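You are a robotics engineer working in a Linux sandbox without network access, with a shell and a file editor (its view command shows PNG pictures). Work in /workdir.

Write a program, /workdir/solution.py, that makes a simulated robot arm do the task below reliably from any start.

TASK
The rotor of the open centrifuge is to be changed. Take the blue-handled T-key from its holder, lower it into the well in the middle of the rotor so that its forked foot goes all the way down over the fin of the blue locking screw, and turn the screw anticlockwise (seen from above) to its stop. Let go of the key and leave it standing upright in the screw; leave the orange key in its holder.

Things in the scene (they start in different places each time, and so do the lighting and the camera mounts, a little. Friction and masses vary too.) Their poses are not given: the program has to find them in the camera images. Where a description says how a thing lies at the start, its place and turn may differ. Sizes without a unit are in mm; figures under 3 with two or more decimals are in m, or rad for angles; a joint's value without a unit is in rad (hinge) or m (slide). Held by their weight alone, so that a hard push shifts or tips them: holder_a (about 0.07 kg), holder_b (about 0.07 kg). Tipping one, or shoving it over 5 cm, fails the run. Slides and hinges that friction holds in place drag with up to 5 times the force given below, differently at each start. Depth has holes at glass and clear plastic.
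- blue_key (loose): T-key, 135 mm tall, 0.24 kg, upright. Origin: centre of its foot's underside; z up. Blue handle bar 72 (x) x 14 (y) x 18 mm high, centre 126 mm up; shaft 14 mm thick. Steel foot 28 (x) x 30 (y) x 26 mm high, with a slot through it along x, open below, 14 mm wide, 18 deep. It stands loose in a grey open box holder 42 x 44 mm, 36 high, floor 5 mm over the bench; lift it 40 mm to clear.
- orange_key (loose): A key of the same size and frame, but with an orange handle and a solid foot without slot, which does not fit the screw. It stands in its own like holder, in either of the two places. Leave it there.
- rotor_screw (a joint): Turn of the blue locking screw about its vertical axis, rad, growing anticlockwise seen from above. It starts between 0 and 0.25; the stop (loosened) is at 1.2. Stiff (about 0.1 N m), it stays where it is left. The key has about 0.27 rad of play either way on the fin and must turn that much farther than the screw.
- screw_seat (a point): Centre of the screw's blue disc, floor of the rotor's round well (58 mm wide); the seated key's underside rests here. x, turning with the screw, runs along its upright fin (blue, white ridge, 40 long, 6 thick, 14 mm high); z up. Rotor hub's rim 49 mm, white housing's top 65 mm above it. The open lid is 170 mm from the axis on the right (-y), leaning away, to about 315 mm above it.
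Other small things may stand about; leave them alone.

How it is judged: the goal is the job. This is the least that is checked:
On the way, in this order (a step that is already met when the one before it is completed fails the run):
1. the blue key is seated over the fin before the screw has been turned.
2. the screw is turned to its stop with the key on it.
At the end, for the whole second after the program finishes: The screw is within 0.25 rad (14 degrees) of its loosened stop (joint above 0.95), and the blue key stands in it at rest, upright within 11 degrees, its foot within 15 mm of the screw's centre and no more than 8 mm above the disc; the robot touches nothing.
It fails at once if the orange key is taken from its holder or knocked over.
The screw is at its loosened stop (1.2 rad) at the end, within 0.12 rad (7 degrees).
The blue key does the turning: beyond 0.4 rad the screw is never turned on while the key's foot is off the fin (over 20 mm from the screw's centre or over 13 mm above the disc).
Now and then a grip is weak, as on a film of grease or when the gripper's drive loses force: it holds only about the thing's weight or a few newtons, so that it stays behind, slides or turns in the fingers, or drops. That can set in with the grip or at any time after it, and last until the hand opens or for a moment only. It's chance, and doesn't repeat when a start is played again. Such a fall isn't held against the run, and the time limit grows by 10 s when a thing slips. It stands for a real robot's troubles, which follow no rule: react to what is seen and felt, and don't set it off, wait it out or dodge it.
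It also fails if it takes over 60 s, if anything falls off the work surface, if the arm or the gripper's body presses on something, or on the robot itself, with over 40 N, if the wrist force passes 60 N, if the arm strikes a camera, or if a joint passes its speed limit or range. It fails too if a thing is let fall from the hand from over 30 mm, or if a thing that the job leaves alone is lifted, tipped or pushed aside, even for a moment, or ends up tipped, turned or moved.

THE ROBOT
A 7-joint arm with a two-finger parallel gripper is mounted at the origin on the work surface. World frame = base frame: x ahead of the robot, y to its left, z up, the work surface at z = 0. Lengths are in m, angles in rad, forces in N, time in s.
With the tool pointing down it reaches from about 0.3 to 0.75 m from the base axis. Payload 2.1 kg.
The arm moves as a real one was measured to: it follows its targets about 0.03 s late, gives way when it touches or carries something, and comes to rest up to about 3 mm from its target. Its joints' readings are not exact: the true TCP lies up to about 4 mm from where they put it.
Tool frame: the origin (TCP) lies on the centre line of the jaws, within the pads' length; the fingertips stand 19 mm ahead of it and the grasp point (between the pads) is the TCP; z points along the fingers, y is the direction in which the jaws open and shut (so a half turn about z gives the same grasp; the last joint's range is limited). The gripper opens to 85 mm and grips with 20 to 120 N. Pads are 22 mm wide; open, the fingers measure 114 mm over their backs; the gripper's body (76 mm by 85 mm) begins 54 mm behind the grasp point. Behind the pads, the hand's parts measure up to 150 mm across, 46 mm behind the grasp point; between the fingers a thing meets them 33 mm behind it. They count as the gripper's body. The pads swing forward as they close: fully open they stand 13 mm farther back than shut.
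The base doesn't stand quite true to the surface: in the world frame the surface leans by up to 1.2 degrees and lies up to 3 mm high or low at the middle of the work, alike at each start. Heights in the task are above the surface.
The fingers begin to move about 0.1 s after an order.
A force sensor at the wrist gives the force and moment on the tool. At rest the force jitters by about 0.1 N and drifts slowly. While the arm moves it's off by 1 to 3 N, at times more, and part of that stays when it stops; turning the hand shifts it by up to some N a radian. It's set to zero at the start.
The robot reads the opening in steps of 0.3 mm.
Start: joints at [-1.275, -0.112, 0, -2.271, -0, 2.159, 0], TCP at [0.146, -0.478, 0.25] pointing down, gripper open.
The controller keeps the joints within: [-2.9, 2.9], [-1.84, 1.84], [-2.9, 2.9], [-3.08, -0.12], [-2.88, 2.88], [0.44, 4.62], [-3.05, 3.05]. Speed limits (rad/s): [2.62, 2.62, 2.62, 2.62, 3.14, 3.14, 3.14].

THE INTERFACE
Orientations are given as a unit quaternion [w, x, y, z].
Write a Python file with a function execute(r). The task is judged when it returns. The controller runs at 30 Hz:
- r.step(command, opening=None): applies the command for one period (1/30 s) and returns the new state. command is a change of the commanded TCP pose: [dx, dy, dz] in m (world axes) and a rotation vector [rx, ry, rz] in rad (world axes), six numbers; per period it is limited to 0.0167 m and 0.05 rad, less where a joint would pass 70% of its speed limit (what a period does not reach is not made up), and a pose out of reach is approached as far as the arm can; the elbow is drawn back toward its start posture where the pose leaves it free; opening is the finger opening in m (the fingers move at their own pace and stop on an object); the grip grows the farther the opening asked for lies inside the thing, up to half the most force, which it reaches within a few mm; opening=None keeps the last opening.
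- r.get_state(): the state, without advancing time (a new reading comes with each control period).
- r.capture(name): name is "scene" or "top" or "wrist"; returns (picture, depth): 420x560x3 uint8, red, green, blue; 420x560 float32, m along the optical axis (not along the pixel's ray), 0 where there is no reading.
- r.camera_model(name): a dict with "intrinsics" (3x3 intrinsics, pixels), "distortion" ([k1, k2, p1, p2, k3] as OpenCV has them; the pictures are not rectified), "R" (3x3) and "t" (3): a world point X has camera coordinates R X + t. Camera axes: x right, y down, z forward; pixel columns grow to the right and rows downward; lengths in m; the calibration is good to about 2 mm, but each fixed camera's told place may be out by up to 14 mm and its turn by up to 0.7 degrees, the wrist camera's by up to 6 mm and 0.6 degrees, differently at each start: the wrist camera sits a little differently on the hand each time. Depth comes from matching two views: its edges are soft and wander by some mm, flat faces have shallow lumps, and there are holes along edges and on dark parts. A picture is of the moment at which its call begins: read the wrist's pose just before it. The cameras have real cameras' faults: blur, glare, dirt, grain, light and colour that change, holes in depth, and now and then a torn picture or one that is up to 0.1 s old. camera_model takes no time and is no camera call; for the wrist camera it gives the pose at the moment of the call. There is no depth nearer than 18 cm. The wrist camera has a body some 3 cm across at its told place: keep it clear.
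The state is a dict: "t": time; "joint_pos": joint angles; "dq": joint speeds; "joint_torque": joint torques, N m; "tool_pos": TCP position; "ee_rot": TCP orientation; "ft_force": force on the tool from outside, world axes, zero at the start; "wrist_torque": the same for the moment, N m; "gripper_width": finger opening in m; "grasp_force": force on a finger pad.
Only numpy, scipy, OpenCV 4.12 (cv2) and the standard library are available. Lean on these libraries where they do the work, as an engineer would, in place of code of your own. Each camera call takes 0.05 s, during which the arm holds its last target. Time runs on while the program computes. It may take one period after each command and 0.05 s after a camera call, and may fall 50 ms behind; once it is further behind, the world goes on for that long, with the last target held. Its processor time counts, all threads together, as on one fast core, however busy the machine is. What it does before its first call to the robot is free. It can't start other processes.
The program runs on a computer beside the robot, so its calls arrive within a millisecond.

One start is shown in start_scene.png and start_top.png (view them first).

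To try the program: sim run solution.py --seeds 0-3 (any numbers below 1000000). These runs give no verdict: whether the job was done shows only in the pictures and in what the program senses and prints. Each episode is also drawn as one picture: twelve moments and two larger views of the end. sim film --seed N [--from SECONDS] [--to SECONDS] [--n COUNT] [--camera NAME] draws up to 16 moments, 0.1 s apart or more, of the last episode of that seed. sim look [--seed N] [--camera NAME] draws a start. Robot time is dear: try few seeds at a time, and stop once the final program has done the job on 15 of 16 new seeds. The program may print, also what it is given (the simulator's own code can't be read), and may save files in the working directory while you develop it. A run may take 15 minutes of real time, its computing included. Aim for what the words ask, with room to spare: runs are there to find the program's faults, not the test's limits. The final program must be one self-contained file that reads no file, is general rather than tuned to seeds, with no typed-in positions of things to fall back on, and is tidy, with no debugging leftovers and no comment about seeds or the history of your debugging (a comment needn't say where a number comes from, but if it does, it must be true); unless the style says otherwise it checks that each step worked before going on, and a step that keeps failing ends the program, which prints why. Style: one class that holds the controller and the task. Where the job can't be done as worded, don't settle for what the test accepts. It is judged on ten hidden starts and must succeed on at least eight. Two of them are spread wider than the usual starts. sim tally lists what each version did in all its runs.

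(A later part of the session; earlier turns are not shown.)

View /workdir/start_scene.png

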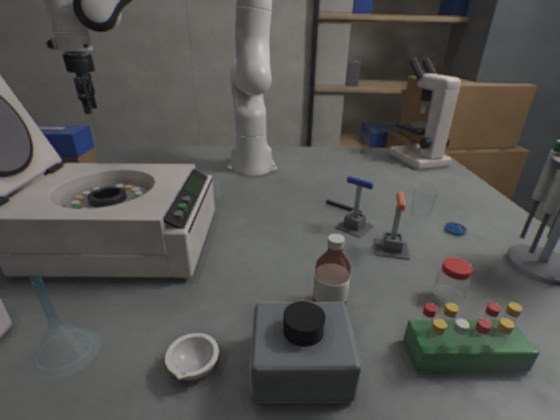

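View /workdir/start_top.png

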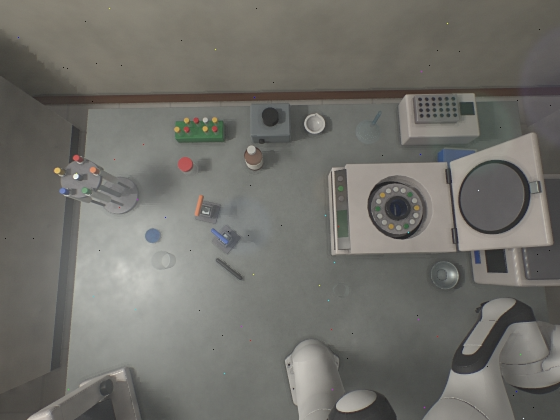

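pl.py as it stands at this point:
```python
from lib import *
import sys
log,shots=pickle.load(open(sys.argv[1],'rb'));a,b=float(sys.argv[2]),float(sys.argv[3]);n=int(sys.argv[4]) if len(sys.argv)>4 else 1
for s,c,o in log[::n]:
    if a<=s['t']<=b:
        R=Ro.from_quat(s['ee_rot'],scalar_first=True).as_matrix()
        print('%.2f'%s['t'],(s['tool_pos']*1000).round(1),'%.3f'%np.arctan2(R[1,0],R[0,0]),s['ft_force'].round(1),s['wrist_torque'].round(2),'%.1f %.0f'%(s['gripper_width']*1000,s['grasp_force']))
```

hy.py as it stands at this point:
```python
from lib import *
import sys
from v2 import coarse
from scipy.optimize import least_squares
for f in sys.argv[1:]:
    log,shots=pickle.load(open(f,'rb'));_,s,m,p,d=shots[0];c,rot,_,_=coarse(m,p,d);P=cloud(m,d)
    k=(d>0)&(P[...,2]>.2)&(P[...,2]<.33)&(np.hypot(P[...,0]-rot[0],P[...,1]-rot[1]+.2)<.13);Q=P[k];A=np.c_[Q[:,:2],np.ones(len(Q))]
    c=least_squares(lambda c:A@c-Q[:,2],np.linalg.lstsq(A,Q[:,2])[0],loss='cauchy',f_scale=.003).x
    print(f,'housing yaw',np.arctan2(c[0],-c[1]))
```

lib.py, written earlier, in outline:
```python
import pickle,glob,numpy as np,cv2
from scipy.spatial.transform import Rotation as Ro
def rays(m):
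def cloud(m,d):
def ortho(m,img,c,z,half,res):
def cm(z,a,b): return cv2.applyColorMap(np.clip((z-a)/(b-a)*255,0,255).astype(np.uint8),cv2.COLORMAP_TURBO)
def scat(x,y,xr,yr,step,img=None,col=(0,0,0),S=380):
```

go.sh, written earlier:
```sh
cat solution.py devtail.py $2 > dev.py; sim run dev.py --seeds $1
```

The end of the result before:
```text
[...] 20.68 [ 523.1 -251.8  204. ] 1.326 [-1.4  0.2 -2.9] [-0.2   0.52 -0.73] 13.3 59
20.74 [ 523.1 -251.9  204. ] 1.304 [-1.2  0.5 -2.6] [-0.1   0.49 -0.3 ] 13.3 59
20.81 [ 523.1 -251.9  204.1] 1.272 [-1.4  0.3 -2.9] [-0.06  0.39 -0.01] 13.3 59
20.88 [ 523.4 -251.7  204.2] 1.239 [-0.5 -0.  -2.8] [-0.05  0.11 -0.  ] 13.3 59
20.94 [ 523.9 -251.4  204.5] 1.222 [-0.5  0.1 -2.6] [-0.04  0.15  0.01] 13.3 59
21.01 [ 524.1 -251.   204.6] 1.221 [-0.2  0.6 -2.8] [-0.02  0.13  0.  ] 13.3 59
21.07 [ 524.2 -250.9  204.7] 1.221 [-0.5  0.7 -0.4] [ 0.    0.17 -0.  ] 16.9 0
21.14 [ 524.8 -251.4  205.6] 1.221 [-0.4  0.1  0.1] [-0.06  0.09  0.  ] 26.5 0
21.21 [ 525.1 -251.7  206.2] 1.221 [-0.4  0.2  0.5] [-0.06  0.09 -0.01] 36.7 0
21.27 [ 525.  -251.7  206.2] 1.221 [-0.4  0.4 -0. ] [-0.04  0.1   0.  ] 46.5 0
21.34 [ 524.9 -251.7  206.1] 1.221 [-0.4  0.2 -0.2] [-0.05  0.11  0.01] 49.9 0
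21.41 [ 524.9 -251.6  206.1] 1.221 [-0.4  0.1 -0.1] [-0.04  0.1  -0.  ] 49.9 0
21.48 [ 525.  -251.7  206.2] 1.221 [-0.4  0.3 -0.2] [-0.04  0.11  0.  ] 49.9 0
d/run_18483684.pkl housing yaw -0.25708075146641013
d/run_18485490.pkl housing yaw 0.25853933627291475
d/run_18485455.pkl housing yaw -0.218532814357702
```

```bash
cd /workdir; sh go.sh 3-10 | grep -v drawn
```

```text
seed 3: ran (22.93 s)
  peaks (forces smoothed over 0.04 s; joint_speed as a share of its limit): {'wrist_N': 10.78, 'joint_speed': 0.42}
  printed:
    [  6.0 s] seat at [ 0.5772 -0.2357  0.0897], fin at 0.06 rad, mount [0.0004 0.0002 0.    ]
    [ 13.7 s] foot [-0.0008  0.0007  0.1169]
    [ 16.1 s] touched down 0.4 mm above the disc
    [ 19.6 s] stop met at 1.52 rad with 0.92 N m
    [ 21.6 s] key [0.0007 0.0007 0.1258] 1.472
    d/run_18535850.pkl
seed 4: ran (11.92 s, 0.06 s of it while the program computed)
  peaks (forces smoothed over 0.04 s; joint_speed as a share of its limit): {'wrist_N': 6.52, 'joint_speed': 0.43}
  printed:
    [  6.0 s] seat at [ 0.5531 -0.1882  0.0808], fin at -0.07 rad, mount [-0.      0.0003  0.    ]
    Stopped: the handle slides in the fingers
    d/run_18528262.pkl
seed 5: ran (23.28 s, 0.05 s of it while the program computed)
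  peaks (forces smoothed over 0.04 s; joint_speed as a share of its limit): {'wrist_N': 9.99, 'joint_speed': 0.59}
  printed:
    [  6.3 s] seat at [ 0.5702 -0.0238  0.0825], fin at -0.11 rad, mount [-0.0034 -0.0019  0.    ]
    [ 13.9 s] foot [1.000e-04 1.200e-03 1.172e-01]
    [ 16.4 s] touched down 0.1 mm above the disc
    [ 19.9 s] stop met at 1.54 rad with 0.92 N m
    [ 21.9 s] key [0.0009 0.0015 0.1257] 1.330
    d/run_18537801.pkl
seed 6: ran (21.49 s, 0.06 s of it while the program computed)
  peaks (forces smoothed over 0.04 s; joint_speed as a share of its limit): {'wrist_N': 10.68, 'joint_speed': 0.56}
  printed:
    [  6.0 s] seat at [ 0.5106 -0.0929  0.0904], fin at 0.18 rad, mount [ 0.0011 -0.0013  0.    ]
    [ 13.0 s] foot [-0.0011  0.0004  0.1167]
    [ 15.4 s] touched down 0.2 mm above the disc
    [ 18.1 s] stop met at 1.29 rad with 0.99 N m
    [ 20.1 s] key [0.0006 0.0014 0.1257] 1.402
    d/run_18536327.pkl
seed 7: ran (24.79 s, 0.06 s of it while the program computed)
  peaks (forces smoothed over 0.04 s; joint_speed as a share of its limit): {'wrist_N': 10.53, 'joint_speed': 0.41}
  printed:
    [  6.1 s] seat at [ 0.6011 -0.2255  0.0877], fin at -0.08 rad, mount [0.0017 0.0015 0.    ]
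    [ 15.8 s] foot [-0.0003  0.001   0.1176]
    [ 18.1 s] touched down 0.4 mm above the disc
    [ 21.4 s] stop met at 1.47 rad with 0.79 N m
    [ 23.4 s] key [0.0016 0.0006 0.1257] 1.296
    d/run_18551562.pkl
seed 8: ran (21.78 s, 0.05 s of it while the program computed)
  peaks (forces smoothed over 0.04 s; joint_speed as a share of its limit): {'wrist_N': 9.0, 'joint_speed': 0.57}
  printed:
    [  6.2 s] seat at [ 0.5671 -0.0617  0.0864], fin at 0.34 rad, mount [0.0023 0.0009 0.    ]
    [ 13.2 s] foot [-1.000e-04  1.400e-03  1.173e-01]
    [ 15.6 s] touched down 0.1 mm above the disc
    [ 18.4 s] stop met at 1.34 rad with 0.92 N m
    [ 20.4 s] key [0.0009 0.0017 0.1256] 1.576
    d/run_18556901.pkl
seed 9: ran (23.06 s, 0.06 s of it while the program computed)
  peaks (forces smoothed over 0.04 s; joint_speed as a share of its limit): {'wrist_N': 9.33, 'joint_speed': 0.62}
  printed:
    [  6.1 s] seat at [ 0.5327 -0.127   0.0871], fin at 0.30 rad, mount [-0.0003 -0.0027  0.    ]
    [ 14.3 s] foot [0.001  0.0011 0.1175]
    [ 16.7 s] touched down -0.2 mm above the disc
    [ 19.7 s] stop met at 1.37 rad with 0.97 N m
    [ 21.7 s] key [0.0008 0.0019 0.1257] 1.574
    d/run_18557862.pkl
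seed 10: ran (21.82 s, 0.05 s of it while the program computed)
  peaks (forces smoothed over 0.04 s; joint_speed as a share of its limit): {'wrist_N': 10.9, 'joint_speed': 0.61}
  printed:
    [  6.0 s] seat at [ 0.5544 -0.1988  0.084 ], fin at -0.05 rad, mount [0.004  0.0046 0.    ]
    [ 13.2 s] foot [-0.0003 -0.0002  0.1198]
    [ 15.4 s] touched down 0.1 mm above the disc
    [ 18.4 s] stop met at 1.40 rad with 0.61 N m
    [ 20.5 s] key [1.000e-04 5.000e-04 1.257e-01] 1.243
    d/run_18559235.pkl
8 run
```

```bash
cd /workdir; python3 pl.py d/run_18528262.pkl 9.5 12 1; echo; python3 pl.py d/run_18559235.pkl 9.3 13.3 2; python3 hy.py d/run_185{35850,37801,36327,51562,56901,57862,59235}.pkl
cat > sl.py <<'E'
from lib import *
import sys
for f in sys.argv[1:]:
    log,shots=pickle.load(open(f,'rb'))
    g=np.array([(s['t'],s['grasp_force'],s['gripper_width']*1000) for s,c,o in log]);k=(g[:,2]<20)&(g[:,1]>0)
    g=g[k][3:-3];print(f,g.min(0),g.max(0))
E
python3 sl.py d/run_*
```

```text
9.53 [429.1 298.1 115. ] 0.138 [ 0.7 -0.2 -0.1] [0.02 0.08 0.  ] 49.9 0
9.56 [429.8 297.9 114.5] 0.138 [ 0.7 -0.4 -0.2] [0.02 0.06 0.  ] 49.9 0
9.59 [430.4 297.9 114.2] 0.139 [ 0.6 -0.4 -0.3] [0.   0.03 0.01] 49.9 0
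9.62 [430.8 297.9 114.3] 0.139 [ 0.8 -0.6 -0.1] [-0.02  0.04 -0.  ] 49.9 0
9.66 [431.1 298.1 114.6] 0.139 [ 0.9 -0.5  0.1] [-0.01  0.05  0.01] 49.9 0
9.69 [431.3 298.6 114.8] 0.140 [ 0.9 -0.4  0.4] [0.01 0.06 0.01] 49.9 0
9.72 [431.3 299.1 115. ] 0.140 [ 0.7 -0.   0.2] [0.03 0.05 0.01] 49.9 0
9.76 [431.1 299.4 115.1] 0.140 [ 0.6 -0.1  0. ] [0.03 0.05 0.  ] 46.5 0
9.79 [431.  299.6 115. ] 0.140 [ 0.6 -0.2 -0.2] [0.03 0.08 0.  ] 41.7 0
9.82 [430.9 299.7 115. ] 0.140 [ 0.6 -0.2 -0.1] [0.03 0.07 0.01] 36.7 0
9.86 [430.9 299.6 114.9] 0.140 [ 0.6 -0.2 -0. ] [0.02 0.07 0.01] 31.9 0
9.89 [431.  299.5 114.9] 0.140 [ 0.5 -0.3  0. ] [0.02 0.06 0.01] 26.8 0
9.93 [431.1 299.3 114.8] 0.140 [ 0.7 -0.2  0. ] [0.01 0.07 0.  ] 21.7 0
9.96 [431.1 299.2 114.8] 0.140 [ 0.6 -0.4  0. ] [0.   0.06 0.01] 16.6 0
9.99 [431.3 299.  114.8] 0.140 [ 0.7 -0.2 -0.4] [0.04 0.05 0.01] 13.3 58
10.03 [431.3 298.9 114.8] 0.140 [ 0.7 -0.2  0.6] [0.05 0.03 0.01] 13.3 59
10.06 [431.3 299.  114.8] 0.140 [ 0.7 -0.5  1. ] [-0.09  0.04 -0.  ] 13.3 59
10.09 [431.3 299.  114.8] 0.140 [ 0.7 -0.7  0.8] [-0.12  0.02  0.  ] 13.3 59
10.12 [431.3 299.  114.8] 0.140 [ 0.7 -0.5  0.6] [-0.1   0.01 -0.  ] 13.3 59
10.16 [431.3 299.  114.8] 0.140 [ 0.8 -0.5  0.6] [-0.1 -0.   0. ] 13.3 59
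10.19 [431.3 299.  114.8] 0.140 [ 0.3 -0.4  1.1] [-0.02  0.06  0.  ] 13.3 59
10.22 [431.3 299.1 114.8] 0.140 [ 0.7 -0.4  0.9] [-0.12  0.01  0.01] 13.3 59
10.26 [431.3 299.1 114.8] 0.140 [ 0.4 -0.2 -0.6] [0.04 0.08 0.01] 13.5 32
10.29 [431.2 299.2 114.8] 0.140 [ 0.4 -0.3 -0.7] [-0.05  0.04  0.01] 13.8 18
10.32 [431.2 299.2 114.8] 0.140 [ 0.7 -0.3 -0. ] [-0.06  0.    0.01] 13.8 15
10.36 [431.2 299.2 114.7] 0.140 [ 0.8 -0.2  0.9] [-0.01  0.01  0.01] 13.8 14
10.39 [431.2 299.2 114.7] 0.140 [ 0.8 -0.1  1.3] [0.01 0.02 0.02] 13.8 14
10.43 [431.1 299.2 114.7] 0.140 [0.7 0.  1.2] [0.01 0.03 0.  ] 13.8 14
10.46 [431.1 299.1 114.6] 0.140 [0.6 0.  1.4] [0.04 0.02 0.  ] 13.8 14
10.49 [431.  299.1 114.4] 0.140 [ 0.7 -0.1  1.5] [0.06 0.03 0.01] 13.8 14
10.53 [430.9 299.1 114. ] 0.140 [0.6 0.1 1.5] [0.07 0.03 0.01] 13.8 14
10.56 [430.8 299.1 113.4] 0.140 [ 0.9 -0.1  1.3] [0.04 0.03 0.01] 13.8 14
10.59 [430.8 299.1 112.6] 0.140 [ 0.5 -0.   1.3] [0.04 0.05 0.01] 13.8 13
10.62 [430.7 299.1 111.7] 0.140 [ 0.5 -0.1  1.3] [0.04 0.06 0.  ] 13.8 13

9.35 [468.1 143.7 119. ] -0.480 [ 0.1 -0.2 -0.4] [0.06 0.03 0.01] 46.5 0
9.42 [468.  144.  118.9] -0.480 [-0.  -0.1 -0.2] [0.05 0.04 0.01] 36.7 0
9.48 [468.1 143.6 118.9] -0.481 [-0.  -0.5 -0.5] [0.04 0.05 0.01] 26.8 0
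9.55 [468.2 143.3 118.9] -0.481 [-0.6 -1.3  0.6] [-0.29  0.15  0.  ] 16.6 1
9.62 [468.3 143.2 118.9] -0.481 [ 0.4 -0.3 -1.1] [ 0.01 -0.07  0.  ] 13.3 59
9.68 [468.3 143.3 118.9] -0.481 [ 0.2 -0.4  0.2] [-0.04 -0.02  0.  ] 13.3 59
9.75 [468.3 143.3 118.9] -0.481 [-0.  -0.6  0.4] [-0.05  0.03 -0.  ] 13.3 59
9.82 [468.3 143.3 118.9] -0.481 [-0.2 -0.5  0.7] [-0.04  0.06  0.01] 13.3 59
9.88 [468.3 143.3 118.9] -0.481 [-0.2 -0.6  0.9] [-0.06  0.09 -0.01] 13.3 59
9.95 [468.3 143.3 118.9] -0.481 [-0.3 -0.5  1.4] [-0.06  0.11 -0.  ] 13.3 59
10.02 [468.3 143.3 118.9] -0.481 [-0.4 -0.6  2.2] [-0.03  0.12  0.  ] 13.3 59
10.08 [468.3 143.3 118.8] -0.481 [-0.6 -0.7  4.8] [-0.04  0.2   0.01] 13.3 59
10.15 [468.4 143.3 118.7] -0.481 [-1.3 -0.9  8. ] [-0.11  0.46  0.01] 13.3 60
10.22 [468.5 143.2 118.7] -0.481 [-2.  -1.1 10.9] [-0.16  0.7   0.01] 13.3 60
10.28 [468.5 143.3 118.7] -0.481 [-2.1 -1.1  9.7] [-0.21  0.74  0.  ] 13.3 60
10.35 [468.6 143.4 118.9] -0.481 [-0.9 -0.7  2.7] [-0.09  0.33  0.01] 13.3 59
10.42 [468.5 143.4 118.9] -0.481 [-0.2 -0.5  0.2] [-0.04  0.12  0.01] 13.3 59
10.48 [468.4 143.4 119.2] -0.481 [ 0.2 -0.4 -3.4] [0.04 0.02 0.01] 13.3 58
10.55 [468.3 143.5 122.3] -0.481 [-0.1 -0.5 -5. ] [0.04 0.08 0.01] 13.3 58
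10.62 [469.  143.6 131.3] -0.481 [ 0.1 -0.6 -5.4] [0.04 0.04 0.01] 13.3 58
10.68 [469.8 143.6 146.4] -0.481 [-0.5 -1.  -4.1] [0.02 0.01 0.01] 13.3 58
10.75 [469.8 143.6 165.1] -0.481 [-0.3 -1.3 -1.5] [0.04 0.02 0.02] 13.3 58
10.82 [469.4 143.6 185. ] -0.481 [-0.4 -0.8 -2. ] [0.04 0.04 0.  ] 13.3 58
10.88 [468.9 143.6 204.5] -0.481 [-0.8 -0.2 -3. ] [0.04 0.06 0.01] 13.3 58
10.95 [468.7 143.6 223.3] -0.481 [ 0.7  0.7 -3.5] [0.04 0.06 0.01] 13.3 58
11.02 [468.8 143.5 241.6] -0.481 [ 0.4  0.2 -3.4] [0.04 0.04 0.02] 13.3 58
11.08 [468.9 143.5 258.9] -0.481 [-0.  -0.6 -1.5] [0.04 0.03 0.  ] 13.3 58
11.15 [468.7 143.4 274. ] -0.481 [ 0.3 -0.7 -0.8] [0.03 0.04 0.01] 13.3 58
11.22 [468.5 143.4 285.8] -0.481 [-0.2 -0.1 -1.2] [0.04 0.05 0.01] 13.3 58
11.28 [468.3 143.5 293.7] -0.481 [-0.  -0.5 -0.7] [0.03 0.05 0.01] 13.3 58
11.35 [468.2 143.5 297.2] -0.481 [ 0.2 -0.1 -0.6] [ 0.11 -0.    0.01] 13.3 59
11.42 [468.1 143.2 297.1] -0.480 [-0.3  0.5 -1.3] [0.13 0.06 0.  ] 13.8 17
11.48 [467.9 140.6 295.8] -0.474 [-0.6  1.4 -2.6] [0.23 0.15 0.01] 13.3 63
11.55 [469.5 133.5 294.9] -0.462 [-1.   3.  -2.7] [0.32 0.15 0.01] 13.3 63
11.62 [473.3 120.5 295.1] -0.447 [-0.1  1.3 -2.1] [ 0.27  0.09 -0.01] 13.3 63
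11.68 [477.7 102.6 295.2] -0.427 [-0.9  0.9 -2.6] [0.18 0.05 0.  ] 13.3 63
11.75 [482.2  81.9 295.3] -0.403 [-0.7  0.9 -2.4] [ 0.12  0.08 -0.01] 13.3 63
11.82 [487.4  59.5 295.4] -0.376 [-0.   1.1 -2.7] [ 0.11  0.09 -0.  ] 13.3 63
11.88 [493.4  35.5 295.4] -0.345 [-0.4  0.7 -2.4] [0.13 0.08 0.01] 13.3 63
11.95 [500.    9.8 295.2] -0.313 [ 0.5  0.2 -1.8] [0.12 0.07 0.  ] 13.3 63
12.02 [507.  -17.2 295. ] -0.281 [ 0.2  0.4 -3. ] [0.08 0.06 0.02] 13.3 63
12.08 [514.1 -44.9 294.7] -0.247 [ 0.5  0.8 -2.5] [0.03 0.04 0.01] 13.3 63
12.15 [520.8 -72.3 294.4] -0.214 [ 1.6 -1.  -1.9] [0.   0.02 0.  ] 13.3 63
12.22 [527.  -98.4 294.3] -0.182 [ 0.9 -1.8 -1.9] [-0.04  0.06  0.01] 13.3 63
12.28 [ 533.  -122.   294.2] -0.153 [ 0.5 -1.8 -2.4] [-0.04  0.04  0.01] 13.3 63
12.35 [ 538.7 -143.4  294.2] -0.126 [ 1.1 -1.  -2.4] [-0.06  0.03  0.01] 13.3 63
12.42 [ 543.7 -162.2  294.1] -0.103 [ 0.2 -1.5 -2. ] [-0.1   0.02  0.01] 13.3 63
12.48 [ 547.9 -177.7  294. ] -0.084 [ 0.1 -1.6 -2.6] [-0.12  0.02 -0.  ] 13.3 63
12.55 [ 551.2 -189.5  294. ] -0.070 [-0.1 -2.2 -2.5] [-0.14  0.03 -0.  ] 13.3 63
12.62 [ 553.6 -197.4  294.1] -0.060 [ 0.3 -1.8 -2.4] [-0.14  0.02  0.01] 13.3 63
12.68 [ 554.8 -201.2  294.3] -0.056 [ 0.7 -2.2 -2.5] [-0.17  0.02  0.01] 13.3 63
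12.75 [ 555.1 -201.   294.5] -0.054 [-0.  -1.1 -2. ] [-0.06  0.09  0.01] 13.3 63
12.82 [ 555.6 -198.8  294.7] -0.052 [ 0.4 -0.1 -2.4] [0.06 0.05 0.02] 13.3 63
12.88 [ 556.  -197.3  295.2] -0.053 [ 0.6  0.3 -2.4] [0.12 0.02 0.01] 13.3 63
12.95 [ 555.5 -197.6  296.4] -0.054 [ 0.7  0.2 -2.2] [0.11 0.03 0.01] 13.3 63
13.02 [ 554.3 -199.3  297.7] -0.057 [ 0.2 -0.5 -2.1] [0.01 0.07 0.  ] 13.3 63
13.08 [ 553.4 -200.5  298.2] -0.056 [-0.3 -1.  -1.8] [-0.08  0.13  0.01] 13.3 63
13.15 [ 553.3 -199.5  297.6] -0.053 [-0.4 -0.7 -2.2] [-0.04  0.12  0.  ] 13.3 63
13.27 [ 553.9 -196.3  296.5] -0.050 [ 0.3  0.3 -2.6] [0.11 0.05 0.02] 13.3 63
d/run_18535850.pkl housing yaw 0.05301626827216413
d/run_18537801.pkl housing yaw -0.13025718436192676
d/run_18536327.pkl housing yaw -0.06865470034360618
d/run_18551562.pkl housing yaw -0.13727752126141793
d/run_18556901.pkl housing yaw 0.15817165826899507
d/run_18557862.pkl housing yaw 0.1431154236604243
d/run_18559235.pkl housing yaw -0.19219817199448053
d/run_18483684.pkl [ 9.8667 58.4604 13.254 ] [19.1167 60.6199 13.254 ]
d/run_18485455.pkl [10.625  58.8793 13.254 ] [20.9417 61.1588 13.254 ]
d/run_18485490.pkl [10.6    58.7312 13.254 ] [21.0833 60.3945 13.254 ]
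d/run_18528262.pkl [10.0917 13.8119 13.254 ] [10.525  58.7653 13.818 ]
d/run_18535850.pkl [ 9.9    58.3606 13.254 ] [19.8833 60.3333 13.254 ]
d/run_18536327.pkl [ 9.4917 58.7234 13.254 ] [18.4417 60.9017 13.254 ]
d/run_18537801.pkl [10.45   58.2666 13.254 ] [20.2333 60.2789 13.254 ]
d/run_18551562.pkl [10.9583 58.3526 13.254 ] [21.7417 60.1616 13.254 ]
d/run_18556901.pkl [10.0167 58.411  13.254 ] [18.7333 60.7555 13.254 ]
d/run_18557862.pkl [10.325  58.7199 13.254 ] [20.0083 60.9975 13.254 ]
d/run_18559235.pkl [ 9.65   17.4767 13.254 ] [18.7667 64.6177 13.818 ]
```

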